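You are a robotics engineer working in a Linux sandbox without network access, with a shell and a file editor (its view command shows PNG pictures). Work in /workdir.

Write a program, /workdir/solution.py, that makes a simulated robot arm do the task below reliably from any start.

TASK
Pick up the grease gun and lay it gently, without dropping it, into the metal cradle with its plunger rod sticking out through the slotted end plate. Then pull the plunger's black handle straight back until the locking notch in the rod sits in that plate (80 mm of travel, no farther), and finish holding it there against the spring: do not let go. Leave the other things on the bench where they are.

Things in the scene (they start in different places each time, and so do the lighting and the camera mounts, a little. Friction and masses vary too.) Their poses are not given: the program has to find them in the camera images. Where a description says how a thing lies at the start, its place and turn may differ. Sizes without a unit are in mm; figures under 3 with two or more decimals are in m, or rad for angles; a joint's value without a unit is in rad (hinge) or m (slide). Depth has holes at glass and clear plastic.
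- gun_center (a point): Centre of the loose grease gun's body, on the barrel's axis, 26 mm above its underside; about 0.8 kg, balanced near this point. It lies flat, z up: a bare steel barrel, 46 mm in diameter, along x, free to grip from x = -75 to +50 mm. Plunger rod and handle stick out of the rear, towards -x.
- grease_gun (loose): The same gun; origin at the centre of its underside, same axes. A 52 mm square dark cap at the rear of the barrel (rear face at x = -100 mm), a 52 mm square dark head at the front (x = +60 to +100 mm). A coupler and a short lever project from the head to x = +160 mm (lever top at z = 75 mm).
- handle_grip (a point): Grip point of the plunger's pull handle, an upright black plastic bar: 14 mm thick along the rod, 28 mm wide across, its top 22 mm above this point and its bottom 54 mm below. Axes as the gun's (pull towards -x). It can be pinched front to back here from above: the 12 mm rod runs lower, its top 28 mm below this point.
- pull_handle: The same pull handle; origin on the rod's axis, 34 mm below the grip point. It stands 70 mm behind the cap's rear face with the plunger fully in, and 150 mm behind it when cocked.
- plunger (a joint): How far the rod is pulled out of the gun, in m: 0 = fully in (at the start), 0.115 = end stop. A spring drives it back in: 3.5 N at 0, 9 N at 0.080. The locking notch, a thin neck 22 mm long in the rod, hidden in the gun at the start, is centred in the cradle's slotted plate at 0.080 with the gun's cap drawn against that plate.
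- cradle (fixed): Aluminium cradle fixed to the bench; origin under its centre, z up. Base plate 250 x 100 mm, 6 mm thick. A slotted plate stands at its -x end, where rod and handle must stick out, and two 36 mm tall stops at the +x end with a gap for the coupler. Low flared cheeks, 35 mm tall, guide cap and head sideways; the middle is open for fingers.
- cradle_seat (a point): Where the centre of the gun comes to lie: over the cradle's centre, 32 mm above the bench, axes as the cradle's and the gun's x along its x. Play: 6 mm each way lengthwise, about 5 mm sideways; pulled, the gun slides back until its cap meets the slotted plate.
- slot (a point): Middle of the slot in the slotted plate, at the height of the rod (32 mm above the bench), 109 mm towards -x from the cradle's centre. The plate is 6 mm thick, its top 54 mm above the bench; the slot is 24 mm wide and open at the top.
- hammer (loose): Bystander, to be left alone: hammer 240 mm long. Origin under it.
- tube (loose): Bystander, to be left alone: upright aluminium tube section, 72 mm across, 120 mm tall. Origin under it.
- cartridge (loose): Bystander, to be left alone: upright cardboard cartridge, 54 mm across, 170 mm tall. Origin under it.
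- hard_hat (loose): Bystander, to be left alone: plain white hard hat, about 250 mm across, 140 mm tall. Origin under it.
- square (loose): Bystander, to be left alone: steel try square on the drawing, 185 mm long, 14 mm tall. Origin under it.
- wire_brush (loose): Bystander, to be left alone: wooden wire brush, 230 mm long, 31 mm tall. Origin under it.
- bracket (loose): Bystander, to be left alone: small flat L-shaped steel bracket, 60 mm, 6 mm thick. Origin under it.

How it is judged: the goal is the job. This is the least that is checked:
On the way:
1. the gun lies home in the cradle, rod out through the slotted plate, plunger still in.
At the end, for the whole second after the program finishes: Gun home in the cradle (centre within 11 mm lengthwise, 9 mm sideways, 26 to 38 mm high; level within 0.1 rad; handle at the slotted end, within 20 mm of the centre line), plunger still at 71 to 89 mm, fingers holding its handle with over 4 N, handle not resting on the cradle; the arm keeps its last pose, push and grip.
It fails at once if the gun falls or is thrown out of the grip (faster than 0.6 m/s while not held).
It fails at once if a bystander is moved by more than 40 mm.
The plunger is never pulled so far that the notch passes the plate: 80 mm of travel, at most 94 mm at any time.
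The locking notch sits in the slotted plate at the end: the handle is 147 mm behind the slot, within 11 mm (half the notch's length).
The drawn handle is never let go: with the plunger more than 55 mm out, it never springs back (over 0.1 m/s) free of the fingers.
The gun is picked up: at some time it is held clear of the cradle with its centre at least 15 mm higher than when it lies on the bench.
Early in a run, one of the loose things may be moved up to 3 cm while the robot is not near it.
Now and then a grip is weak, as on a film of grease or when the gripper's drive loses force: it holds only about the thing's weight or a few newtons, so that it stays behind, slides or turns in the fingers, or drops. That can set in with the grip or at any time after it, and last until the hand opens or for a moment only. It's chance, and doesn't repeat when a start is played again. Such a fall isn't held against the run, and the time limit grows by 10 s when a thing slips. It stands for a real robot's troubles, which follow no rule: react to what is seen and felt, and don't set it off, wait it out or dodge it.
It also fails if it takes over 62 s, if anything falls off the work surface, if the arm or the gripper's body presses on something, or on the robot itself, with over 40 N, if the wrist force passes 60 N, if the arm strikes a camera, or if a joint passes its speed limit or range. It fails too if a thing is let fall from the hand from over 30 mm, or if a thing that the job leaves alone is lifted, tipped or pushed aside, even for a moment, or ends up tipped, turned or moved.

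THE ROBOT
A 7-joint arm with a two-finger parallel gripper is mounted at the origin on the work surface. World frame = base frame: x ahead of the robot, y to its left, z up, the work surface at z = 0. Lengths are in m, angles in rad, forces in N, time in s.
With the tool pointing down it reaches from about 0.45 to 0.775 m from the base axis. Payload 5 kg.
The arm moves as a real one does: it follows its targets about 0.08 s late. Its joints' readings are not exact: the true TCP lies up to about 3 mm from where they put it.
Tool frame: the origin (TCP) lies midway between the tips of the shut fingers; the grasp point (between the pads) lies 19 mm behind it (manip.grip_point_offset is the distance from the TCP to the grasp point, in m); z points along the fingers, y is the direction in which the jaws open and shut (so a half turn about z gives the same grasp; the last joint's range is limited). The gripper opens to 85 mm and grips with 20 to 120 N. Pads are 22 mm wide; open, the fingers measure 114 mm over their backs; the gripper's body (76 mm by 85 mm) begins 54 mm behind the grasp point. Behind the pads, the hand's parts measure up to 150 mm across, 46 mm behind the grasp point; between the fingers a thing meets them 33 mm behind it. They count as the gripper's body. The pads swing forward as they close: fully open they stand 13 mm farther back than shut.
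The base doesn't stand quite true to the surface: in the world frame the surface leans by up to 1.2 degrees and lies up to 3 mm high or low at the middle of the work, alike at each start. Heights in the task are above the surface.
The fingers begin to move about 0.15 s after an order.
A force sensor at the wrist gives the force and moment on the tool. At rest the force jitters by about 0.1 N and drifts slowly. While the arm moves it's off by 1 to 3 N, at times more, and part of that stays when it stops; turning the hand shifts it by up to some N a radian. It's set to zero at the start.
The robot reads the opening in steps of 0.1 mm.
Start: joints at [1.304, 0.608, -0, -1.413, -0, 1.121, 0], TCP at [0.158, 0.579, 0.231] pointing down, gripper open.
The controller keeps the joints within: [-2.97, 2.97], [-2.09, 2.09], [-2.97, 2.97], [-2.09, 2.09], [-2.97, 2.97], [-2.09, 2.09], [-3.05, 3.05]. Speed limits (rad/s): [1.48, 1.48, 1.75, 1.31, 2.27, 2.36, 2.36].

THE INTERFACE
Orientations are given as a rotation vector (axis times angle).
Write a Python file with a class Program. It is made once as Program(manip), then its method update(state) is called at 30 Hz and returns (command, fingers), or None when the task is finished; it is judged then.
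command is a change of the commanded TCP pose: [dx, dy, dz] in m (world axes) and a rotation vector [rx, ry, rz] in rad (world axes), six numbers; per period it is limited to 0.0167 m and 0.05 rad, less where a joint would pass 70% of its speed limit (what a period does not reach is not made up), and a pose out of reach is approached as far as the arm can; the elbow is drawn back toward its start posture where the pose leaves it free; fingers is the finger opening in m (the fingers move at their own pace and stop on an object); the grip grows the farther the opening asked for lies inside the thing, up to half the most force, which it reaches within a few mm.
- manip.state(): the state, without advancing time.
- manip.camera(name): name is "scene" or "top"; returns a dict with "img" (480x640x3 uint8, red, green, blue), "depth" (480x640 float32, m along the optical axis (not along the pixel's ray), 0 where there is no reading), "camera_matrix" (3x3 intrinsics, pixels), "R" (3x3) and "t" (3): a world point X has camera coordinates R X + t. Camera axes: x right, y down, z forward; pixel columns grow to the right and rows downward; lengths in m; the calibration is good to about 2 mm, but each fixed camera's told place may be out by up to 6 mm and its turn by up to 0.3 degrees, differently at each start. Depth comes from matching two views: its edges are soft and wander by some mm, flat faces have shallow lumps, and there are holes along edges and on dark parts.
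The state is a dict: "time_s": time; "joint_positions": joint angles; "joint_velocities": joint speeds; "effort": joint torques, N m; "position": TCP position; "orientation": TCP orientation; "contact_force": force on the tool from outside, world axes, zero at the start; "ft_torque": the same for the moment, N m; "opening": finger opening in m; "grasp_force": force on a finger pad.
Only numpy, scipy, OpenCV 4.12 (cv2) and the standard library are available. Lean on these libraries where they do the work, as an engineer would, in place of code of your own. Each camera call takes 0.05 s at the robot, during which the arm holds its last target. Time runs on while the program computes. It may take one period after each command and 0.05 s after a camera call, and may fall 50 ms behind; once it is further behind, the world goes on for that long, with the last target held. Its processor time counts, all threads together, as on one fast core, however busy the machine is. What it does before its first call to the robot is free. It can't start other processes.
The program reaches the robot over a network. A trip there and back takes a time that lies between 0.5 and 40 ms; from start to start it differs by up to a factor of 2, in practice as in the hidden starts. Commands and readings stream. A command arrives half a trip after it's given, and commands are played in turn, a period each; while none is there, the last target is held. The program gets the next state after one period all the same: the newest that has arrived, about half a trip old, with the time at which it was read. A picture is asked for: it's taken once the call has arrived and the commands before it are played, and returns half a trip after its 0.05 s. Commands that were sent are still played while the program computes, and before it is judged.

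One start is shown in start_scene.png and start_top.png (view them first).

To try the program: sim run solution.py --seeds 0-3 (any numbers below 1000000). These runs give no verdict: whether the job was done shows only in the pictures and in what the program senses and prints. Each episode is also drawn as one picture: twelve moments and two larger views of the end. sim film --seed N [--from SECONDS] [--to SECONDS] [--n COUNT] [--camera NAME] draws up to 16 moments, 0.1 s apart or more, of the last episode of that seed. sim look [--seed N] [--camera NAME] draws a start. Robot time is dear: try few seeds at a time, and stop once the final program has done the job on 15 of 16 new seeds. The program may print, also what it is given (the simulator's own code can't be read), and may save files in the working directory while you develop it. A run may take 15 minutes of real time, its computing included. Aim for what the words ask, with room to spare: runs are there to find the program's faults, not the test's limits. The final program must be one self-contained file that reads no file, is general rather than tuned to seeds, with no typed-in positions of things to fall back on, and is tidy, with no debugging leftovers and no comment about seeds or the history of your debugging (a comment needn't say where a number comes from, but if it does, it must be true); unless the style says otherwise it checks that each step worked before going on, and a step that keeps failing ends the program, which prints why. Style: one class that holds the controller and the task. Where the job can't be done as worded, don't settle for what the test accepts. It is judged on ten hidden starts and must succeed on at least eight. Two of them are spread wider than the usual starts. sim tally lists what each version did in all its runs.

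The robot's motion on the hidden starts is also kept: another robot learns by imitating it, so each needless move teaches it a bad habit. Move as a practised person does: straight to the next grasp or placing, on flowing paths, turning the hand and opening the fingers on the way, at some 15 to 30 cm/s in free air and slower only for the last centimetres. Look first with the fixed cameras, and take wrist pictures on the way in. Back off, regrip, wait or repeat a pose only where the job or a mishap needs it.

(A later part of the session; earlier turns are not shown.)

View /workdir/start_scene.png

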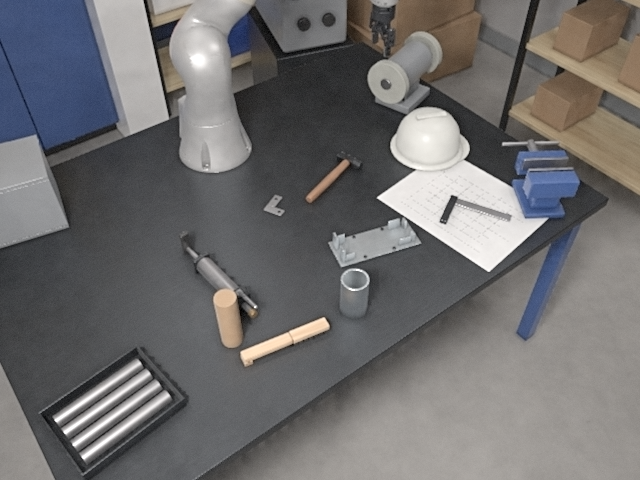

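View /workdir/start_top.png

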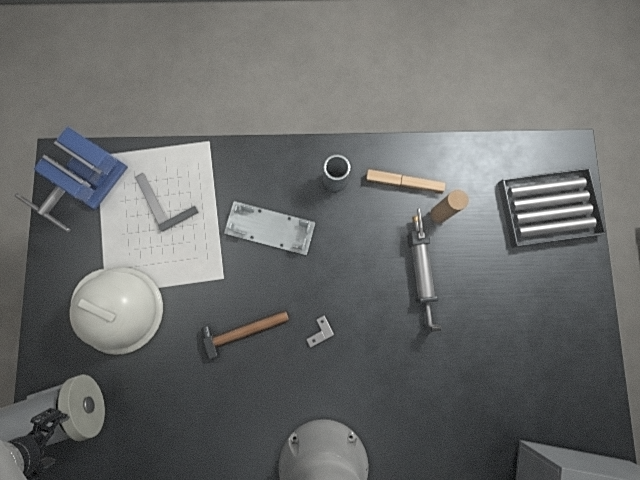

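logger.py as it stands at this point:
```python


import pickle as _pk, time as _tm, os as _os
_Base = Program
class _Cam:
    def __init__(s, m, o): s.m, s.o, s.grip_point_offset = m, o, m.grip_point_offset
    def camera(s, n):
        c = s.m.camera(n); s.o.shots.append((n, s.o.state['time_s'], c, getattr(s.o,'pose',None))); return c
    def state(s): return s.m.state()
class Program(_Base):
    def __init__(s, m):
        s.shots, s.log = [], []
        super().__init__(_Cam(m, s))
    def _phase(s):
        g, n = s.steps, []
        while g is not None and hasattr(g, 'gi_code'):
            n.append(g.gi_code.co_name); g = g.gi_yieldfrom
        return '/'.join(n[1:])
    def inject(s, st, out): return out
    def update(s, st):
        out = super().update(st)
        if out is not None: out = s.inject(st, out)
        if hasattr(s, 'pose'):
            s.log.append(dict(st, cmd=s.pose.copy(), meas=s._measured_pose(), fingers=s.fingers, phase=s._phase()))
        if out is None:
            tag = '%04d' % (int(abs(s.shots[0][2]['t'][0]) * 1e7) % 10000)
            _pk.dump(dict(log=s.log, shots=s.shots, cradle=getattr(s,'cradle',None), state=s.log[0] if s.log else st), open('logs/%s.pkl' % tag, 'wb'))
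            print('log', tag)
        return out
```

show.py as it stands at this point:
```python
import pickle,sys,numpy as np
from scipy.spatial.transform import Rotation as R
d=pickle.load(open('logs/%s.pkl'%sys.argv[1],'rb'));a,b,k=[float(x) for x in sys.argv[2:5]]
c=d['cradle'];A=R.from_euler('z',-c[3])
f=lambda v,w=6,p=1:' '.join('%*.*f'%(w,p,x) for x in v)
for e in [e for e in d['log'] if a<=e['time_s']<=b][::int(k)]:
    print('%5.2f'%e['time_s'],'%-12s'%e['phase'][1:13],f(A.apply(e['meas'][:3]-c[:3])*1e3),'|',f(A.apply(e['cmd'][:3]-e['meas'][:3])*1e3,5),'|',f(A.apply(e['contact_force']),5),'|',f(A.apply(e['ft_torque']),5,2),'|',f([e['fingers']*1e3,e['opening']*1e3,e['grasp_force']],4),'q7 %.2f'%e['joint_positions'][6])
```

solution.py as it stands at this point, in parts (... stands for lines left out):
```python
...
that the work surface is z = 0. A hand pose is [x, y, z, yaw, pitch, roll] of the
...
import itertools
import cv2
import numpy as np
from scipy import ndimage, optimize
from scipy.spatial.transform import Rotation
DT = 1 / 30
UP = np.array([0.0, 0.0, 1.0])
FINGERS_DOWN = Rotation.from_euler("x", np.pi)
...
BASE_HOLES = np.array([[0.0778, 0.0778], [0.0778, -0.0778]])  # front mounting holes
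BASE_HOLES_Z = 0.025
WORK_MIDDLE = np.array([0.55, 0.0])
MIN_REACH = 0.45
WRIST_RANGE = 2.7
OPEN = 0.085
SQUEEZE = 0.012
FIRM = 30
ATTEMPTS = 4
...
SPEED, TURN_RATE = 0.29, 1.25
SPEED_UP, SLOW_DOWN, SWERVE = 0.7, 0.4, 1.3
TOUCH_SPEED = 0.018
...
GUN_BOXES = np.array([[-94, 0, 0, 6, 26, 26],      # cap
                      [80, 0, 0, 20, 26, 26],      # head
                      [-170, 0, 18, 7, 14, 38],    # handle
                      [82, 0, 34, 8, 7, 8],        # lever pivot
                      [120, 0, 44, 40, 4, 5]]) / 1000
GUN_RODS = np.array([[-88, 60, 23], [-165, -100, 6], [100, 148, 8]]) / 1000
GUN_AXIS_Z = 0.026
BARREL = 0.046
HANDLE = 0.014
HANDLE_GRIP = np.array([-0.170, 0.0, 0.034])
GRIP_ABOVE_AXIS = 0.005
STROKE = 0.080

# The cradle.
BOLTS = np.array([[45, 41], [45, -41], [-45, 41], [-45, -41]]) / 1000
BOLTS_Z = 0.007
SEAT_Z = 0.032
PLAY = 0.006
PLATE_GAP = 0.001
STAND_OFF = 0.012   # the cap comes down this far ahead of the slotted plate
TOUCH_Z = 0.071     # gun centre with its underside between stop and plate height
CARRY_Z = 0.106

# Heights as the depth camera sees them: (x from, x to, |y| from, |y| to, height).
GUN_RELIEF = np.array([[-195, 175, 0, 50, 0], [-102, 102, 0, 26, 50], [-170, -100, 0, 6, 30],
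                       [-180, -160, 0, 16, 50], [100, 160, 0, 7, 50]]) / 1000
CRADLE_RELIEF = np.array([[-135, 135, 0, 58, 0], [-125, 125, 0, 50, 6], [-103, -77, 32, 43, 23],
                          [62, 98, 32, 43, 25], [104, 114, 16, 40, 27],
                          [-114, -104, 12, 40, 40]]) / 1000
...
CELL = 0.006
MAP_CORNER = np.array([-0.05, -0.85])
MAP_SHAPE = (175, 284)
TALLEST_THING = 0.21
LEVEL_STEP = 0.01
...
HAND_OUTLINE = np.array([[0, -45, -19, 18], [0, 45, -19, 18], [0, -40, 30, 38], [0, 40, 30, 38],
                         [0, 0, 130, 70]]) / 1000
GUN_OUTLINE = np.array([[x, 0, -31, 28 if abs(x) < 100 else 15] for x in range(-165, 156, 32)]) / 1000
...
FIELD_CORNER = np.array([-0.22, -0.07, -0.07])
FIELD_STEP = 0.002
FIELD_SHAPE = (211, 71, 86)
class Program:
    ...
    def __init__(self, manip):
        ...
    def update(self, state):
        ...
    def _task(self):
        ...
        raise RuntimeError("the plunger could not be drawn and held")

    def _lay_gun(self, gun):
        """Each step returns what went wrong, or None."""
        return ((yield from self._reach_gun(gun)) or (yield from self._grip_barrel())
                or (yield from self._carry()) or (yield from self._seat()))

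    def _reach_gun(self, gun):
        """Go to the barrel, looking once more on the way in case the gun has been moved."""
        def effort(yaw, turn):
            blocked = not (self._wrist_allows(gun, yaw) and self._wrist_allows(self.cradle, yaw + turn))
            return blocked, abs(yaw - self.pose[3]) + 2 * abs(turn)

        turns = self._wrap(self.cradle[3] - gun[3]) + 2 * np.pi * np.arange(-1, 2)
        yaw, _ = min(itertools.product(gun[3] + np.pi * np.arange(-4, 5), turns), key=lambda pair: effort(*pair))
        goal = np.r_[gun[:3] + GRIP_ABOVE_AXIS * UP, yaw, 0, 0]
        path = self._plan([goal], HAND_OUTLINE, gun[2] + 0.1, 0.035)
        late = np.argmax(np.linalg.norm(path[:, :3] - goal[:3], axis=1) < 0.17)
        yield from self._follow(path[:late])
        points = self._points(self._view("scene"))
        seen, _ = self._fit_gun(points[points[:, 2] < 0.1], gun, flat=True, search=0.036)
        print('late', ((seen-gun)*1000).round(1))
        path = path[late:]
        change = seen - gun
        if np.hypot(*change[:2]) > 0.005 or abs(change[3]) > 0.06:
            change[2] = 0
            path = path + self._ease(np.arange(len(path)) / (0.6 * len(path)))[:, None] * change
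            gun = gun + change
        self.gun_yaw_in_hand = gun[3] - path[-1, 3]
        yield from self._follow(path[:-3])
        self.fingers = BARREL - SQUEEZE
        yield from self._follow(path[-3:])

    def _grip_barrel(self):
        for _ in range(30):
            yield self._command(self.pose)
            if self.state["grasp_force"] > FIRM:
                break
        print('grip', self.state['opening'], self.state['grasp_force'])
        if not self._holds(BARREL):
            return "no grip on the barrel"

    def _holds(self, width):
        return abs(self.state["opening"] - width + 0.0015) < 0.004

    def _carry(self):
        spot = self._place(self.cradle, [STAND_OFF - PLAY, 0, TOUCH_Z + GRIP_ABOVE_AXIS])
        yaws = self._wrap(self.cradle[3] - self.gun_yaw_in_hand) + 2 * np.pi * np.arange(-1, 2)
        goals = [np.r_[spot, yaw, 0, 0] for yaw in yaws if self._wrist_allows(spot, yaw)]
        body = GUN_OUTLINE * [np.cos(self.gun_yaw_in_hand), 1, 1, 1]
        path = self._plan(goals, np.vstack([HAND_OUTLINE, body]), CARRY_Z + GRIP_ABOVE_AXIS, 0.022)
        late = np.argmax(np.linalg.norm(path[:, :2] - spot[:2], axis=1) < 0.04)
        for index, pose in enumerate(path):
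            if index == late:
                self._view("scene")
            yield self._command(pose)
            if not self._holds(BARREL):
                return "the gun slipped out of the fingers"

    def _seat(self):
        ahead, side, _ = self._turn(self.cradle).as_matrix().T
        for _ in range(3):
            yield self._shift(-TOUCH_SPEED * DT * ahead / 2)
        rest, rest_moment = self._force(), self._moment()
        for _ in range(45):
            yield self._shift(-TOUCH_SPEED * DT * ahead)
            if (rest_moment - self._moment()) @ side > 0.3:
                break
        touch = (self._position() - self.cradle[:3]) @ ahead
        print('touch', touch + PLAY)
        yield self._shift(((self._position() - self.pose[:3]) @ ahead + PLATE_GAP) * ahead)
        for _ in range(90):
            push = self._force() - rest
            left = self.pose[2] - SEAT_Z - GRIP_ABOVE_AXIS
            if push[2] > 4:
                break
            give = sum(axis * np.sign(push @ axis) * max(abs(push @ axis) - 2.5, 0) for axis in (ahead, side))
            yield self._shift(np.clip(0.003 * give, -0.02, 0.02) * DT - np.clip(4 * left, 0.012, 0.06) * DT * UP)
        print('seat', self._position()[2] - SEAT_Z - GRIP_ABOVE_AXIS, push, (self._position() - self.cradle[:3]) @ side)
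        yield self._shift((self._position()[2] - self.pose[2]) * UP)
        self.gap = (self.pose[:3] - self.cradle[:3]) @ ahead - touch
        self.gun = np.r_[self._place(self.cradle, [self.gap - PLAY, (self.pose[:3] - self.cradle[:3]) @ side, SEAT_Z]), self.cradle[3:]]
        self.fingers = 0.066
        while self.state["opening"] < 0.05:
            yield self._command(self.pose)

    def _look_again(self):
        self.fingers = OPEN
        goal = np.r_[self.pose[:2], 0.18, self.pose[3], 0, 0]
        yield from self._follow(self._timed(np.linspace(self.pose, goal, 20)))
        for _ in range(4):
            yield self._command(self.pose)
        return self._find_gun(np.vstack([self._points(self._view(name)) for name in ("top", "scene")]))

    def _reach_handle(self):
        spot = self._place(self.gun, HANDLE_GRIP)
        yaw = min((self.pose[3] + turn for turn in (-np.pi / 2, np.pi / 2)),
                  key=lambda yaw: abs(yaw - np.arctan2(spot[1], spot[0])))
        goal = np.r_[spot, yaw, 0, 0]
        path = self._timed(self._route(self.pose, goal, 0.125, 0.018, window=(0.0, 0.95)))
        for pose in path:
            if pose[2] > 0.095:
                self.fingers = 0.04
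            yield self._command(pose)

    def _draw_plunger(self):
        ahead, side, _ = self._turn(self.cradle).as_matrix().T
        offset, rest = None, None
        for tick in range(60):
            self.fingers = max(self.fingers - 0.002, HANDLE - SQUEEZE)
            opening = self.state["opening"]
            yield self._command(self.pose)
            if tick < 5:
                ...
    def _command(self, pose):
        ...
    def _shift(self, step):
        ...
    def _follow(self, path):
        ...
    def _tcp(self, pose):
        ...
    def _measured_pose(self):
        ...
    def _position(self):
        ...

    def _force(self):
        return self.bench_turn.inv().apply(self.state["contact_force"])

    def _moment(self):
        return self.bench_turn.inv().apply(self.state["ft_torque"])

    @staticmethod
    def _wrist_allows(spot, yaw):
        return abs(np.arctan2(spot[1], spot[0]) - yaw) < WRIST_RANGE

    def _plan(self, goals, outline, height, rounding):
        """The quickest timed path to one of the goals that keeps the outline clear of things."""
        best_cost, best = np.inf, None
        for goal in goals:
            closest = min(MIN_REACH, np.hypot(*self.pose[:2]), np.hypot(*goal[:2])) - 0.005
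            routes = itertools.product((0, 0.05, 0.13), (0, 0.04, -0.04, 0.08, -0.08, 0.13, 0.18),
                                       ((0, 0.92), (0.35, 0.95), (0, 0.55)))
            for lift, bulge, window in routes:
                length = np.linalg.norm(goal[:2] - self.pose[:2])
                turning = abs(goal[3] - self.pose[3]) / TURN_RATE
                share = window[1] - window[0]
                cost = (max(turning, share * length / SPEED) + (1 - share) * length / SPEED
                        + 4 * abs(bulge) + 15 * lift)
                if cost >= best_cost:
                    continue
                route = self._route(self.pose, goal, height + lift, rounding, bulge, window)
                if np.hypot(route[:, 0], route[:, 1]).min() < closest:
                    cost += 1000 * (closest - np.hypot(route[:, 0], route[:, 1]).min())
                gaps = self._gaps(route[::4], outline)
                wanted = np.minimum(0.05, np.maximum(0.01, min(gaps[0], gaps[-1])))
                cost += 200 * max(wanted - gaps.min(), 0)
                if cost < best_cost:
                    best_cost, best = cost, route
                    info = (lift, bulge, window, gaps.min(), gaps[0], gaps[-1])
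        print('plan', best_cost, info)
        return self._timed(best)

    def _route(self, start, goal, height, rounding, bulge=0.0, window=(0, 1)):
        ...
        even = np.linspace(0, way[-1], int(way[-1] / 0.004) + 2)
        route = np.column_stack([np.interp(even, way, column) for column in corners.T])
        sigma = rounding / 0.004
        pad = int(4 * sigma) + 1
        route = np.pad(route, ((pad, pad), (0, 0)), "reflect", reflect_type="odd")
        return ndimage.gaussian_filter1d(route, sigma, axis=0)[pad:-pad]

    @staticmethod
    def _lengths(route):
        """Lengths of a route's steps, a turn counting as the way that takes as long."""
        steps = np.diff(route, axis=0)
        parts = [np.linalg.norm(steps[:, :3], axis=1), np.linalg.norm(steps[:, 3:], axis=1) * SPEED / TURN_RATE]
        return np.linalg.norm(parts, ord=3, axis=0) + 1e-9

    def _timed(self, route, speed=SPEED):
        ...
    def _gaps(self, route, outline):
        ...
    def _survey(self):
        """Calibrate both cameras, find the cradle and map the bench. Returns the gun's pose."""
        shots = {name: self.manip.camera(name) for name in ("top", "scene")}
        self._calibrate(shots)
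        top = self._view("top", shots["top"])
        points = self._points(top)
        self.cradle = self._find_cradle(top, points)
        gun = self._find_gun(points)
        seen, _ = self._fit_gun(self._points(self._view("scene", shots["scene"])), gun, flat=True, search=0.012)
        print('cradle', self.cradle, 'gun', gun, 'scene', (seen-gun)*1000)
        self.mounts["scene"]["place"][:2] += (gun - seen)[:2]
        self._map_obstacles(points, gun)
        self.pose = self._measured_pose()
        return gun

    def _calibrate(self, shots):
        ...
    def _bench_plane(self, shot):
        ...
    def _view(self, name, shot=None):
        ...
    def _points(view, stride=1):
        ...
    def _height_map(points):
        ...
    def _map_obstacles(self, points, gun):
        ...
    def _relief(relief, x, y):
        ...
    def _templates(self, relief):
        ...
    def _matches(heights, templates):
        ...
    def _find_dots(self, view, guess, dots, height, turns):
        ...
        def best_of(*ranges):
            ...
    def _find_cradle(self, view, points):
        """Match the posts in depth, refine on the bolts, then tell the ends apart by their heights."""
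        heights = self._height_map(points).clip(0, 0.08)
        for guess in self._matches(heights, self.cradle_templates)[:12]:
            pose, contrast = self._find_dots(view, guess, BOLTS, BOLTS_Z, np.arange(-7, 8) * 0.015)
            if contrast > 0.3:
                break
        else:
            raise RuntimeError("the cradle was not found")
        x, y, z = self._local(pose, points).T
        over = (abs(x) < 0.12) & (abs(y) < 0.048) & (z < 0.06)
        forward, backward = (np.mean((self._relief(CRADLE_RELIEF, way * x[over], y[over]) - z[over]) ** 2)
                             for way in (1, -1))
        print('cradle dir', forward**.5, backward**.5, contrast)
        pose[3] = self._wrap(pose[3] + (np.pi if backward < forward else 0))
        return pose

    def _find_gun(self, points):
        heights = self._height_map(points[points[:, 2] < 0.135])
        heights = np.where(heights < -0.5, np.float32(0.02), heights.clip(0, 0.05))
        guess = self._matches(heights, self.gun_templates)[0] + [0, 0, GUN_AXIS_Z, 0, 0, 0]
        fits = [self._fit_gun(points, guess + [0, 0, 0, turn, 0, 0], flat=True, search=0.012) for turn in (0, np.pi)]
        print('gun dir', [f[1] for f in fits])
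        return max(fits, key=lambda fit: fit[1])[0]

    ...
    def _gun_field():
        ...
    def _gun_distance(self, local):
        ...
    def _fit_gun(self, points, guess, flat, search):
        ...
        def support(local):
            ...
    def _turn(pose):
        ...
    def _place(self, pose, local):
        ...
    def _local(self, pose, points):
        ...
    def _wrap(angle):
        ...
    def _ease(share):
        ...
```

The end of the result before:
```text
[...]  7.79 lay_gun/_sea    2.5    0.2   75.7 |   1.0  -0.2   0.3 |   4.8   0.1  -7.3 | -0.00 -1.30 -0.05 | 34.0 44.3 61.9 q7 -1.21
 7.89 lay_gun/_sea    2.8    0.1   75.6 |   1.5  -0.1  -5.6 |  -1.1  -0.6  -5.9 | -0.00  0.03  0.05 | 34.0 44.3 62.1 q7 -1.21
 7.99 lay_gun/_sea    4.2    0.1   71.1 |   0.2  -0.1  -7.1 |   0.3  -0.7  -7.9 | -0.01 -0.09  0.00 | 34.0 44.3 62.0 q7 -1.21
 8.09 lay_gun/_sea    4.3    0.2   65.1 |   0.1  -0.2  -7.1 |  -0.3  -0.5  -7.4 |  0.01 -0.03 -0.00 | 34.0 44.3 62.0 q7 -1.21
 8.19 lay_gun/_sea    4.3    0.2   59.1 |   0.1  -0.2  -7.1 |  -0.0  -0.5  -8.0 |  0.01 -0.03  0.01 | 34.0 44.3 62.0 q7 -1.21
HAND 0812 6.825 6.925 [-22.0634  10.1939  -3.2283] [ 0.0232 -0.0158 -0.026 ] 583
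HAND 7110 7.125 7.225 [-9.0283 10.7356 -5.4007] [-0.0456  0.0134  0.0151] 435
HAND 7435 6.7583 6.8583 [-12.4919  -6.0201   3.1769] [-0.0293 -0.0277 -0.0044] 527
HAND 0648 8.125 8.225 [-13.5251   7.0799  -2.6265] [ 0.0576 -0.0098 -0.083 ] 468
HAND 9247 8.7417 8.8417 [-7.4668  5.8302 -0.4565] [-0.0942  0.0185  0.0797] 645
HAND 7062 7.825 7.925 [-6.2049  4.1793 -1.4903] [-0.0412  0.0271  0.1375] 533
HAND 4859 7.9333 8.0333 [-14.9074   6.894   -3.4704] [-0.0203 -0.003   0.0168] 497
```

```bash
cd /workdir; sim film --seed 5 --from 3.4 --to 5.2 --n 12;  python3 - <<'E'
import pickle,glob,numpy as np
for f in sorted(glob.glob('logs/*.pkl')):
    d=pickle.load(open(f,'rb'));S=d['shots'];L=d['log']
    g=[e for e in L if 'grip' in e['phase']][0]['cmd']
    e=[e for e in L if e['time_s']>S[2][1]][0]
    print(f,S[2][1],e['time_s'],(e['meas']-g)[:3].round(3))
E
```

```text
picture: /workdir/pics/part_1_5.png
logs/0648.pkl 3.525 3.625 [-0.002  0.148  0.113]
logs/0812.pkl 3.525 3.625 [0.029 0.08  0.151]
logs/1452.pkl 3.85 3.9417 [-0.013  0.107  0.152]
logs/4859.pkl 3.675 3.7667 [-0.003  0.138  0.113]
logs/7062.pkl 3.7 3.7917 [0.006 0.094 0.153]
logs/7110.pkl 3.4583 3.5583 [-0.005  0.092  0.151]
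logs/7435.pkl 3.625 3.725 [-0.026  0.074  0.152]
logs/9247.pkl 4.175 4.275 [-0.002  0.145  0.111]
```

View /workdir/pics/part_1_5.png

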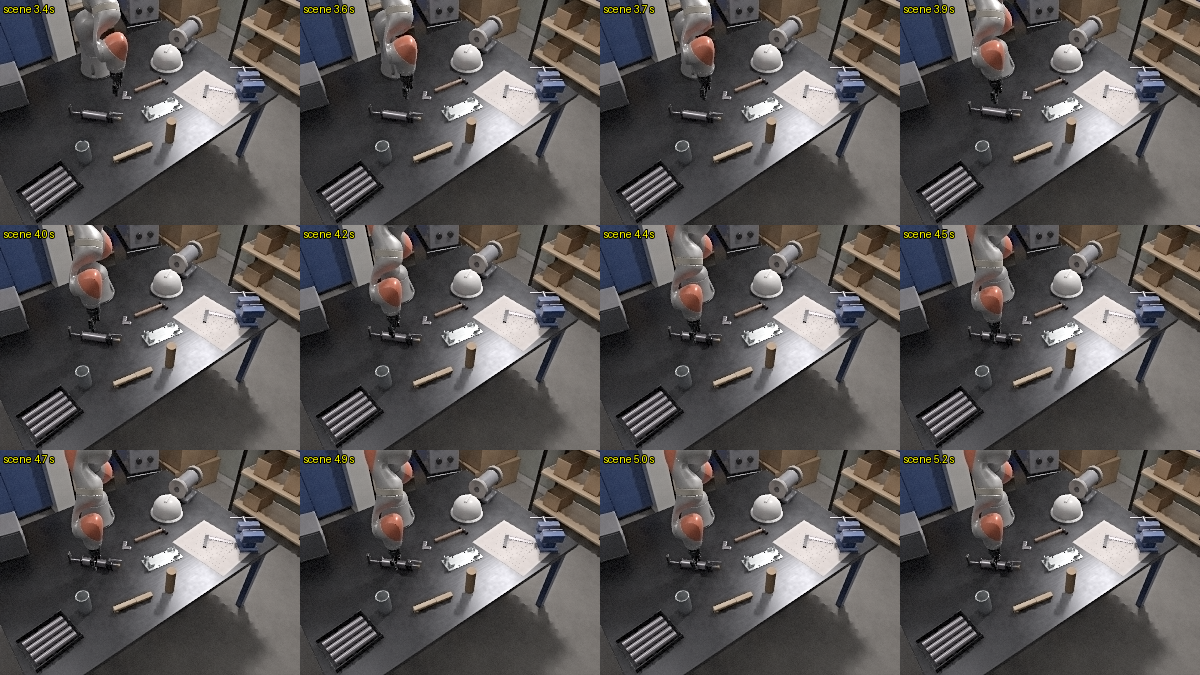

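```bash
cd /workdir; python3 - <<'E'
s=open('solution.py').read()
a=s.index("    def _reach_gun(self");b=s.index("    def _look_again")
s=s[:a]+'''    def _reach_gun(self, gun):
        """Go to the barrel, looking twice on the way in case the gun has been moved."""
        def effort(yaw, turn):
            blocked = not (self._wrist_allows(gun, yaw) and self._wrist_allows(self.cradle, yaw + turn))
            return blocked, abs(yaw - self.pose[3]) + 2 * abs(turn)

        turns = self._wrap(self.cradle[3] - gun[3]) + 2 * np.pi * np.arange(-1, 2)
        yaw, _ = min(itertools.product(gun[3] + np.pi * np.arange(-4, 5), turns), key=lambda pair: effort(*pair))
        goal = np.r_[gun[:3] + GRIP_ABOVE_AXIS * UP, yaw, gun[4] * np.cos(yaw - gun[3]), 0]
        self.hand_on_gun = self._relative(gun, goal)
        path = self._plan([goal], HAND_OUTLINE, gun[2] + 0.1, 0.035)
        for distance in LOOK_DISTANCES:
            near = np.argmax(np.linalg.norm(path[:, :3] - path[-1, :3], axis=1) < distance)
            if near == 0:
                continue
            yield from self._follow(path[:near])
            path = path[near:]
            points = self._points(self._view("scene"))
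            seen, _ = self._fit_gun(points[points[:, 2] < gun[2] + 0.065], gun, flat=True, search=0.036)
            change = (seen - gun) * [1, 1, 0, 1, 0, 0]
            print('late', (change*1000).round(1))
            if np.hypot(*change[:2]) > 0.005 or abs(change[3]) > 0.06:
                gun = gun + change
                if distance == LOOK_DISTANCES[-1]:
                    path = self._timed(self._route(self.pose, path[-1] + change, self.pose[2] - 0.01, 0.012))
                else:
                    path = path + self._ease(np.arange(len(path)) / (0.55 * len(path)))[:, None] * change
        yield from self._follow(path[:-3])
        self.fingers = BARREL - SQUEEZE
        yield from self._follow(path[-3:])

    def _grip_barrel(self):
        for _ in range(30):
            yield self._command(self.pose)
            if self.state["grasp_force"] > FIRM:
                break
        if not self._holds(BARREL):
            return "no grip on the barrel"

    def _holds(self, width):
        return abs(self.state["opening"] - width + 0.0015) < 0.004

    def _hand_for(self, x, y, z, pitch):
        """The hand pose that puts the held gun at a place in the cradle's frame."""
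        hand = self._compose(self._compose(self.cradle, np.array([x, y, z, 0, pitch, 0])), self.hand_on_gun)
        hand[3] = self.pose[3] + self._wrap(hand[3] - self.pose[3])
        return hand

    def _carry(self):
        goal = self._hand_for(STAND_OFF - PLAY, 0, TOUCH_Z, -NOSE_UP)
        goals = [goal + [0, 0, 0, turn, 0, 0] for turn in (0, -2 * np.pi, 2 * np.pi)]
        goals = [goal for goal in goals if self._wrist_allows(goal, goal[3])]
        body = GUN_OUTLINE * [np.cos(self.hand_on_gun[3]), 1, 1, 1]
        path = self._plan(goals, np.vstack([HAND_OUTLINE, body]), CARRY_Z + GRIP_ABOVE_AXIS, 0.022)
        late = np.argmax(np.linalg.norm(path[:, :2] - goal[:2], axis=1) < 0.25)
        for index, pose in enumerate(path):
            if index == late:
                self._view("scene")
            yield self._command(pose)
            if not self._holds(BARREL):
                return "the gun slipped out of the fingers"

    def _seat(self):
        ahead, side, _ = self._turn(self.cradle).as_matrix().T
        for _ in range(3):
            yield self._shift(-TOUCH_SPEED * DT * ahead / 2)
        rest, rest_moment = self._force(), self._moment()
        for _ in range(45):
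            yield self._shift(-TOUCH_SPEED * DT * ahead)
            if (rest_moment - self._moment()) @ side > 0.3:
                break
        touch = (self._position() - self.cradle[:3]) @ ahead
        print('touch', touch + PLAY)
        yield self._shift(((self._position() - self.pose[:3]) @ ahead + PLATE_GAP) * ahead)
        down = NOSE_UP * ahead - UP
        seated = self._hand_for(0, 0, SEAT_Z, 0)
        for _ in range(90):
            push = self._force() - rest
            left = self.pose[2] - seated[2]
            if push[2] > 4 or (left < 0.015 and (self._moment() - rest_moment) @ side > 0.1):
                break
            give = sum(axis * np.sign(push @ axis) * max(abs(push @ axis) - 2.5, 0) for axis in (ahead, side))
            yield self._shift((np.clip(0.003 * give, -0.02, 0.02) + np.clip(4 * (left - 0.008), 0.015, 0.06) * down) * DT)
        print('cap', self._position()[2] - seated[2], push.round(1), (self._position() - self.cradle[:3]) @ side)
        level = np.r_[self._position() - 0.1 * NOSE_UP * UP, seated[3:]]
        for pose in self._timed(np.linspace(self.pose, level, 10), 0.025):
            yield self._command(pose)
        for _ in range(60):
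            push = self._force() - rest
            if push[2] > 5:
                break
            yield self._shift(-0.004 * DT * UP)
        print('seat', self._position()[2] - seated[2], push.round(1))
        yield self._shift((self._position()[2] - self.pose[2]) * UP)
        self.gap = (self.pose[:3] - self.cradle[:3]) @ ahead - touch
        self.gun = np.r_[self._place(self.cradle, [self.gap - PLAY, (self.pose[:3] - self.cradle[:3]) @ side, SEAT_Z]), self.cradle[3:]]
        self.fingers = 0.066
        while self.state["opening"] < 0.05:
            yield self._command(self.pose)

'''+s[b:]
s=s.replace("PLATE_GAP =","NOSE_UP = 0.04\nLOOK_DISTANCES = (0.19, 0.08)\nPLATE_GAP =")
s=s.replace('''    @staticmethod
    def _wrap(''','''    def _compose(self, pose, local):
        return np.r_[self._place(pose, local[:3]), (self._turn(pose) * self._turn(local)).as_euler("ZYX")]

    def _relative(self, pose, other):
        return np.r_[self._local(pose, other[:3]), (self._turn(pose).inv() * self._turn(other)).as_euler("ZYX")]

    @staticmethod
    def _wrap(''')
s=s.replace("        print('cradle dir', forward**.5, backward**.5, contrast)\n","").replace("        print('gun dir', [f[1] for f in fits])\n","")
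s=s.replace("print('cradle', self.cradle, 'gun', gun, 'scene', (seen-gun)*1000)","print('cradle', self.cradle[:4].round(3), 'gun', gun[:4].round(3), 'scene', ((seen-gun)*1000)[:4].round(1))")
s=s.replace("print('plan', best_cost, info)","print('plan', round(best_cost,2), info[:3], np.round(info[3:],3))")
open('solution.py','w').write(s)
s=open('logger.py').read()
s=s.replace("""        if out is None:
            tag = '%04d' % (int(abs(s.shots[0][2]['t'][0]) * 1e7) % 10000)
""","""        tag = '%04d' % (int(abs(s.shots[0][2]['t'][0]) * 1e7) % 10000)
        if len(s.log) == 1:
            s.f = open('logs/%s.stream' % tag, 'wb', buffering=0); _pk.dump(s.cradle, s.f); print('log', tag)
        if s.log: _pk.dump(s.log[-1], s.f)
        if out is None:
""").replace("            print('log', tag)\n","") if False else s.replace("""        if out is None:
            tag = '%04d' % (int(abs(s.shots[0][2]['t'][0]) * 1e7) % 10000)
""","""        tag = '%04d' % (int(abs(s.shots[0][2]['t'][0]) * 1e7) % 10000)
        if len(s.log) == 1:
            s.f = open('logs/%s.stream' % tag, 'wb', buffering=0); _pk.dump(s.cradle, s.f); print('LOG', tag)
        if s.log: _pk.dump(s.log[-1], s.f)
        if out is None:
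""").replace("            print('log', tag)\n","")
open('logger.py','w').write(s)
s=open('show.py').read()
s=s.replace("d=pickle.load(open('logs/%s.pkl'%sys.argv[1],'rb'))","""F=open('logs/%s.stream'%sys.argv[1],'rb');d={'cradle':pickle.load(F),'log':[]}
try:
    while 1: d['log'].append(pickle.load(F))
except EOFError: pass
pass""").replace("e['phase'][1:13]","e['phase'].replace('_lay_gun/','')[1:13]").replace("'q7 %.2f'%e['joint_positions'][6]","'p%.3f'%e['meas'][4]")
open('show.py','w').write(s)
E
cat > run.sh <<'E'
cat solution.py logger.py $2 > dev.py; sim run dev.py --seeds $1 | grep -v -e drawn -e printed: | sed 's/np.float64//g; s/(forces smoothed.*limit)//; s/\([0-9]\.[0-9]\{4\}\)[0-9]*/\1/g' | cut -c1-220
E
sh run.sh 5-6
```

```text
seed 5: ran (16.51 s, 0.27 s of it while the program computed)
  peaks : {'wrist_N': 31.76, 'joint_speed': 0.41}
    cradle [0.596 0.115 0.    1.428] gun [ 0.416 -0.247  0.026  0.76 ] scene [ 1.   0.3  1.9 -2.4]
    plan 4.45 (0.05, 0.18, (0, 0.92)) [0.085 0.53  0.18 ]
    LOG 0812
    late [ 1.5  0.1 -0.  -1.2  0.   0. ]
    late [-25.3  13.   -0.   -5.8   0.    0. ]
    plan 1.41 (0, 0, (0, 0.92)) [0.143 0.207 0.147]
    touch -0.0013
    cap 0.0031 [ 0.4 -0.3  2.5] 0.0001
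    seat 0.0001 [-6.2 -1.  39.9]
    handle 0.0006 0.0033 0.0133
    end 0.0013 -1.6210 0.0133 58.3548
seed 6: stopped at 9.88 s: the force at the wrist passed 60 N (9.88 s, 0.16 s of it while the program computed)
  peaks : {'wrist_N': 60.52, 'joint_speed': 0.4}
    cradle [0.454 0.183 0.    1.489] gun [ 0.479 -0.226  0.026  0.595] scene [  1.2  -3.9  -1.7 -31.6]
    plan 3.5 (0, 0.13, (0, 0.92)) [0.05  0.53  0.149]
    LOG 1691
    late [23.7 -3.1 -0.   7.3  0.   0. ]
    late [ -1.4   0.    0.  -16.5   0.    0. ]
    plan 1.45 (0, 0, (0, 0.92)) [0.076 0.099 0.076]
    touch -0.0025
    cap 0.0033 [ 1.4 -0.1  2.5] 1.8877e-05
2 run
```

```bash
cd /workdir; python3 show.py 1691 8.9 10 1; echo;  python3 show.py 0812 9.5 10.9 1; echo; python3 show.py 1691 4.4 5.5 2
```

```text
 8.92 seat           -5.5    0.2   48.3 |   0.2  -0.2  -1.7 |  -0.0   0.7  -7.4 |  0.01  0.09 -0.01 | 34.0 44.1 62.3 p-0.040
 8.95 seat           -5.5    0.2   47.8 |   0.2  -0.2  -1.7 |   0.5   0.9  -7.5 |  0.02  0.09 -0.00 | 34.0 44.1 62.3 p-0.040
 8.98 seat           -5.5    0.2   47.3 |   0.2  -0.2  -1.7 |   0.5   0.4  -7.2 |  0.02  0.09 -0.01 | 34.0 44.1 62.3 p-0.040
 9.02 seat           -5.4    0.2   46.8 |   0.2  -0.2  -1.7 |   0.8   0.2  -7.0 |  0.02  0.09 -0.00 | 34.0 44.1 62.3 p-0.040
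 9.05 seat           -5.4    0.2   46.3 |   0.2  -0.2  -1.7 |   0.1   0.4  -7.3 |  0.02  0.08 -0.01 | 34.0 44.1 62.3 p-0.040
 9.08 seat           -5.4    0.2   45.8 |   0.2  -0.2  -1.7 |   0.4   0.1  -7.4 |  0.02  0.10 -0.00 | 34.0 44.1 62.3 p-0.040
 9.12 seat           -5.4    0.2   45.3 |   0.2  -0.2  -1.7 |   0.3   0.5  -7.7 |  0.03  0.10 -0.01 | 34.0 44.1 62.3 p-0.040
 9.15 seat           -5.4    0.2   44.8 |   0.2  -0.2  -1.7 |   0.2   0.7  -7.3 |  0.02  0.10 -0.01 | 34.0 44.1 62.3 p-0.040
 9.18 seat           -5.3    0.2   44.3 |   0.2  -0.2  -1.7 |  -0.3   0.5  -7.4 |  0.04  0.09 -0.01 | 34.0 44.1 62.3 p-0.040
 9.22 seat           -5.3    0.2   43.8 |   0.2  -0.2  -1.7 |  -0.6   0.2  -7.6 |  0.00  0.10 -0.01 | 34.0 44.1 62.3 p-0.040
 9.25 seat           -5.3    0.2   43.3 |   0.2  -0.2  -1.7 |  -0.6   0.2  -7.4 | -0.07  0.11  0.02 | 34.0 44.1 62.3 p-0.040
 9.28 seat           -5.3    0.1   42.8 |   0.2  -0.2  -1.7 |  -0.2  -0.2  -7.5 | -0.13  0.12  0.04 | 34.0 44.1 62.3 p-0.040
 9.32 seat           -5.2    0.1   42.3 |   0.2  -0.1  -1.7 |  -0.3  -1.0  -6.8 | -0.20  0.14  0.07 | 34.0 44.1 62.2 p-0.040
 9.35 seat           -5.2    0.1   41.8 |   0.2  -0.1  -1.7 |  -0.0  -1.2  -7.4 | -0.26  0.13  0.09 | 34.0 44.1 62.2 p-0.040
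 9.38 seat           -5.2    0.0   41.3 |   0.1  -0.1  -1.7 |  -0.0  -1.2  -6.9 | -0.26  0.11  0.07 | 34.0 44.1 62.3 p-0.040
 9.42 seat           -5.1    0.0   40.8 |   0.1  -0.1  -1.7 |   0.3  -1.2  -6.2 | -0.24  0.14  0.07 | 34.0 44.1 62.4 p-0.040
 9.45 seat           -5.1    0.0   40.3 |   0.1  -0.0  -1.4 |   0.5  -0.6  -5.2 | -0.24  0.18  0.07 | 34.0 44.1 62.4 p-0.040
 9.48 seat           -5.1    0.0   39.8 |   0.0  -0.0  -1.1 |   0.9  -0.5  -4.7 | -0.24  0.21  0.07 | 34.0 44.1 62.5 p-0.040
 9.52 seat           -5.1    0.0   39.4 |   0.0  -0.0  -0.9 |   0.4  -0.3  -4.3 | -0.24  0.25  0.06 | 34.0 44.1 62.6 p-0.040
 9.55 seat           -5.1    0.0   39.1 |   0.1  -0.0  -0.9 |   0.6  -0.3  -3.6 | -0.25  0.28  0.08 | 34.0 44.1 62.6 p-0.038
 9.58 seat           -5.1    0.0   38.8 |   0.1  -0.0  -0.8 |   0.8  -0.6  -3.7 | -0.22  0.26  0.06 | 34.0 44.1 62.6 p-0.036
 9.62 seat           -5.1    0.0   38.6 |   0.1  -0.0  -0.8 |   0.8  -0.4  -3.3 | -0.22  0.25  0.06 | 34.0 44.1 62.6 p-0.033
 9.65 seat           -5.1   -0.0   38.3 |   0.0   0.0  -0.8 |   1.1  -0.6  -3.8 | -0.22  0.22  0.07 | 34.0 44.1 62.6 p-0.030
 9.68 seat           -5.1    0.0   38.1 |   0.0  -0.0  -0.8 |   1.0  -0.3  -3.9 | -0.21  0.20  0.05 | 34.0 44.1 62.6 p-0.026
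 9.72 seat           -5.1    0.0   37.9 |  -0.0  -0.0  -0.9 |  -0.4   2.8  11.5 |  0.34  0.37  0.08 | 34.0 44.1 64.2 p-0.023
 9.75 seat           -5.0   -0.0   37.8 |  -0.0   0.0  -1.0 |  -1.9   5.7  25.3 |  0.91  0.51  0.08 | 34.0 44.1 65.6 p-0.019
 9.78 seat           -5.0   -0.0   37.7 |  -0.1   0.0  -1.2 |  -2.5   8.2  37.0 |  1.43  0.66  0.08 | 34.0 44.1 66.8 p-0.016
 9.82 seat           -5.0   -0.0   37.6 |  -0.1   0.1  -1.3 |  -3.5  11.0  48.4 |  1.97  0.79  0.07 | 34.0 44.1 68.0 p-0.012
 9.85 seat           -5.0   -0.1   37.6 |  -0.1   0.1  -1.2 |  -4.3  13.7  59.5 |  2.48  0.95  0.07 | 34.0 44.1 69.2 p-0.008

 9.53 seat           -4.3    0.2   47.2 |   0.2  -0.3  -1.6 |  -0.7  -0.1  -7.9 | -0.00  0.16  0.02 | 34.0 44.1 62.5 p-0.040
 9.56 seat           -4.3    0.2   46.7 |   0.2  -0.3  -1.6 |  -0.5  -0.3  -7.5 |  0.01  0.16  0.01 | 34.0 44.1 62.5 p-0.040
 9.59 seat           -4.3    0.2   46.2 |   0.2  -0.3  -1.6 |  -0.7   0.2  -7.2 |  0.02  0.16  0.02 | 34.0 44.1 62.5 p-0.040
 9.62 seat           -4.2    0.2   45.7 |   0.2  -0.3  -1.6 |  -0.3  -0.3  -7.4 |  0.01  0.15  0.02 | 34.0 44.1 62.5 p-0.040
 9.66 seat           -4.2    0.2   45.2 |   0.2  -0.3  -1.6 |  -0.6  -0.3  -7.1 |  0.00  0.14 -0.00 | 34.0 44.1 62.5 p-0.040
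 9.69 seat           -4.2    0.2   44.7 |   0.2  -0.3  -1.6 |  -0.3  -0.4  -7.3 | -0.01  0.15  0.01 | 34.0 44.1 62.5 p-0.040
 9.72 seat           -4.2    0.2   44.2 |   0.2  -0.2  -1.6 |  -0.0  -0.8  -7.7 |  0.00  0.14  0.01 | 34.0 44.1 62.5 p-0.040
 9.76 seat           -4.2    0.2   43.7 |   0.2  -0.3  -1.6 |  -0.3  -0.5  -7.2 | -0.00  0.15  0.01 | 34.0 44.1 62.5 p-0.040
 9.79 seat           -4.1    0.2   43.2 |   0.2  -0.3  -1.6 |  -0.6  -0.6  -7.6 | -0.01  0.14  0.01 | 34.0 44.1 62.5 p-0.040
 9.82 seat           -4.1    0.2   42.7 |   0.2  -0.3  -1.6 |  -0.3   0.0  -7.6 |  0.00  0.12  0.00 | 34.0 44.1 62.5 p-0.040
 9.86 seat           -4.1    0.2   42.2 |   0.2  -0.3  -1.6 |  -0.2  -0.3  -7.4 |  0.01  0.15  0.01 | 34.0 44.1 62.5 p-0.040
 9.89 seat           -4.1    0.2   41.7 |   0.2  -0.3  -1.6 |  -0.0   0.2  -7.5 |  0.01  0.14  0.01 | 34.0 44.1 62.5 p-0.040
 9.93 seat           -4.1    0.2   41.2 |   0.2  -0.3  -1.6 |   0.2  -0.0  -6.5 |  0.01  0.13  0.02 | 34.0 44.1 62.6 p-0.040
 9.96 seat           -4.0    0.2   40.7 |   0.2  -0.2  -1.6 |  -0.0   0.1  -6.9 | -0.02  0.20  0.01 | 34.0 44.1 62.5 p-0.040
 9.99 seat           -4.0    0.2   40.2 |   0.1  -0.2  -1.2 |  -0.2  -0.2  -6.0 | -0.04  0.25  0.01 | 34.0 44.1 62.6 p-0.040
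10.03 seat           -4.0    0.2   39.7 |   0.1  -0.2  -1.0 |   0.0   0.1  -5.0 | -0.04  0.28  0.01 | 34.0 44.1 62.7 p-0.040
10.06 seat           -4.0    0.2   39.3 |   0.1  -0.1  -0.9 |  -0.4  -0.4  -4.9 | -0.06  0.32  0.02 | 34.0 44.1 62.8 p-0.039
10.09 seat           -4.0    0.2   39.0 |   0.1  -0.1  -0.8 |  -0.2  -0.0  -4.3 | -0.05  0.35  0.01 | 34.0 44.1 62.8 p-0.038
10.12 seat           -4.0    0.2   38.7 |   0.1  -0.1  -0.8 |   0.1  -0.3  -4.3 | -0.06  0.35  0.01 | 34.0 44.1 62.8 p-0.036
10.16 seat           -4.0    0.2   38.4 |   0.1  -0.1  -0.8 |   0.2  -0.1  -4.4 | -0.07  0.30  0.02 | 34.0 44.1 62.8 p-0.033
10.19 seat           -4.0    0.2   38.2 |   0.1  -0.1  -0.8 |   0.3  -0.3  -4.5 | -0.07  0.31  0.02 | 34.0 44.1 62.8 p-0.030
10.22 seat           -4.0    0.2   37.9 |   0.0  -0.1  -0.8 |   0.2  -0.5  -4.9 | -0.09  0.28  0.02 | 34.0 44.1 62.8 p-0.026
10.26 seat           -4.0    0.2   37.7 |   0.0  -0.1  -0.8 |  -0.3  -0.2  -4.9 | -0.07  0.27  0.01 | 34.0 44.1 62.8 p-0.023
10.29 seat           -4.0    0.2   37.4 |   0.0  -0.1  -0.8 |  -0.2   1.6   1.3 |  0.05  0.19  0.04 | 34.0 44.1 63.6 p-0.019
10.32 seat           -4.0    0.2   37.3 |  -0.0  -0.0  -0.9 |  -0.9   3.4  12.6 |  0.55  0.36  0.06 | 34.0 44.1 64.5 p-0.016
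10.36 seat           -3.9    0.1   37.3 |  -0.1   0.1  -1.0 |  -1.3   4.6  18.9 |  0.80  0.37  0.06 | 34.0 44.1 65.1 p-0.012
10.39 seat           -3.9    0.0   37.2 |  -0.1   0.2  -1.0 |  -1.8   5.7  25.9 |  1.06  0.40  0.09 | 34.0 44.1 65.9 p-0.009
10.43 seat           -3.9   -0.1   37.2 |  -0.1   0.3   0.0 |  -1.9   6.6  31.4 |  1.27  0.49  0.09 | 34.0 44.1 66.5 p-0.005
10.46 seat           -3.8   -0.1   37.2 |  -0.2   0.3   0.0 |  -2.4   7.0  34.1 |  1.36  0.60  0.10 | 66.0 44.1 66.8 p-0.003
10.49 seat           -3.8   -0.2   37.2 |  -0.2   0.4  -0.1 |  -1.4   4.6  22.6 |  0.87  0.40  0.08 | 66.0 44.1 65.7 p-0.001
10.53 seat           -3.8   -0.1   37.4 |  -0.2   0.3  -0.2 |   0.2   0.5   7.7 |  0.00  0.00  0.07 | 66.0 44.1 64.0 p-0.001
10.56 seat           -3.8   -0.1   37.4 |  -0.2   0.3  -0.2 |   0.9  -1.0   4.3 | -0.25 -0.16  0.08 | 66.0 44.1 63.7 p-0.001
10.59 seat           -3.8   -0.1   37.4 |  -0.2   0.3  -0.2 |   1.2  -1.4   3.8 | -0.33 -0.24  0.09 | 66.0 44.1 63.7 p-0.000
10.62 seat           -3.8   -0.1   37.4 |  -0.2   0.3  -0.2 |   1.4  -1.3   4.0 | -0.31 -0.24  0.07 | 66.0 44.1 63.7 p-0.000
10.66 seat           -3.9    0.1   37.2 |  -0.1   0.1  -0.1 |  -0.0   0.1  -0.2 |  0.01  0.01 -0.00 | 66.0 47.7  0.0 p-0.000
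10.69 reach_handle   -4.0    0.2   37.2 |  -0.0   0.0   1.0 |  -0.0   0.2  -0.0 |  0.01  0.02  0.01 | 66.0 52.4  0.0 p-0.000
10.72 reach_handle   -4.0    0.2   37.2 |  -0.0   0.0   2.5 |  -0.1  -0.2   0.1 |  0.01  0.00  0.00 | 66.0 57.2  0.0 p-0.000
10.76 reach_handle   -4.0    0.2   37.3 |   0.0  -0.0   4.8 |   0.2  -0.3  -0.9 |  0.02  0.01  0.00 | 66.0 62.1  0.0 p0.000
10.79 reach_handle   -4.0    0.3   37.9 |   0.0  -0.1   7.4 |   0.0  -0.3  -1.1 |  0.02  0.01  0.00 | 66.0 65.6  0.0 p0.000
10.82 reach_handle   -4.0    0.3   39.0 |   0.0  -0.1  10.1 |   0.5  -0.3  -1.4 |  0.02 -0.00  0.00 | 66.0 65.9  0.0 p0.000
10.86 reach_handle   -4.0    0.4   40.8 |   0.0  -0.2  13.0 |   0.0   0.1  -1.7 |  0.02  0.02  0.01 | 66.0 66.0  0.0 p0.000
10.89 reach_handle   -4.1    0.4   43.4 |   0.1  -0.2  15.9 |  -0.7   0.4  -2.0 |  0.01  0.03  0.02 | 66.0 66.0  0.0 p0.000

 4.42 grip_barrel  -407.0  -82.1   33.3 |  -0.1  -0.1  -2.4 |  -0.5  -0.5  -0.7 | -0.01  0.04  0.04 | 34.0 85.0  0.0 p0.000
 4.48 grip_barrel  -407.0  -82.0   31.4 |  -0.0  -0.1  -0.5 |  -1.4  -1.2  -0.9 | -0.01  0.03  0.04 | 34.0 85.0  0.0 p0.000
 4.55 grip_barrel  -407.0  -82.1   31.0 |  -0.0  -0.1  -0.0 |  -1.3  -1.0  -0.1 | -0.01  0.03  0.04 | 34.0 77.2  0.0 p0.000
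 4.62 grip_barrel  -407.1  -82.1   30.9 |  -0.0  -0.0   0.0 |  -1.4  -1.2   0.1 | -0.02  0.05  0.04 | 34.0 68.2  0.0 p0.000
 4.68 grip_barrel  -407.1  -82.2   30.9 |  -0.0  -0.0   0.0 |  -1.5  -1.0   0.0 | -0.02  0.05  0.04 | 34.0 58.5  0.0 p0.000
 4.75 grip_barrel  -407.3  -82.4   31.0 |   0.2   0.2  -0.1 |  -2.6  -0.4   2.7 | -0.08  0.20  0.02 | 34.0 48.6  0.3 p-0.000
 4.82 carry        -407.2  -82.5   31.4 |   0.2   0.3   2.1 |   0.0   2.6  18.7 |  0.63 -0.10 -0.18 | 34.0 44.3 58.6 p-0.000
 4.88 carry        -407.1  -82.3   31.9 |   0.1   0.1   7.2 |  -0.6  -1.2  -9.8 |  0.03  0.03  0.11 | 34.0 44.1 62.1 p-0.000
 4.95 carry        -406.9  -81.8   34.5 |  -0.1  -0.3  13.2 |  -0.7  -0.8  -9.7 | -0.01  0.01  0.03 | 34.0 44.1 62.2 p0.000
 5.02 carry        -406.9  -81.8   40.4 |  -0.1  -0.4  19.0 |  -0.1  -1.7  -9.1 | -0.02  0.02  0.02 | 34.0 44.1 62.2 p0.001
 5.08 carry        -406.9  -81.8   49.5 |   0.2  -0.3  24.8 |  -1.3  -2.3  -9.8 | -0.03  0.01  0.04 | 34.0 44.1 62.2 p0.001
 5.15 carry        -406.7  -81.8   61.7 |   2.3   0.1  29.7 |  -1.0  -2.2 -10.1 | -0.04  0.05  0.04 | 34.0 44.1 62.2 p0.001
 5.22 carry        -406.1  -81.6   76.9 |   7.1   1.1  25.3 |  -2.3   0.0  -9.9 | -0.03  0.14  0.03 | 34.0 44.1 62.2 p0.000
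 5.28 carry        -403.3  -81.4   92.1 |  14.0   2.8  16.0 |  -2.0  -2.0  -4.9 | -0.09  0.24  0.02 | 34.0 44.1 62.3 p-0.000
 5.35 carry        -397.3  -80.3  102.3 |  24.9   5.0   8.3 |  -3.8  -3.1  -6.0 | -0.08  0.31  0.01 | 34.0 44.1 62.3 p-0.001
 5.42 carry        -386.1  -78.1  107.9 |  31.8   6.4   3.1 |  -6.0  -2.8  -6.4 | -0.09  0.40  0.01 | 34.0 44.1 62.3 p-0.002
 5.48 carry        -369.6  -74.8  110.2 |  33.4   6.7   0.8 |  -2.8  -3.1  -5.7 | -0.05  0.11  0.04 | 34.0 44.1 62.3 p-0.004
```

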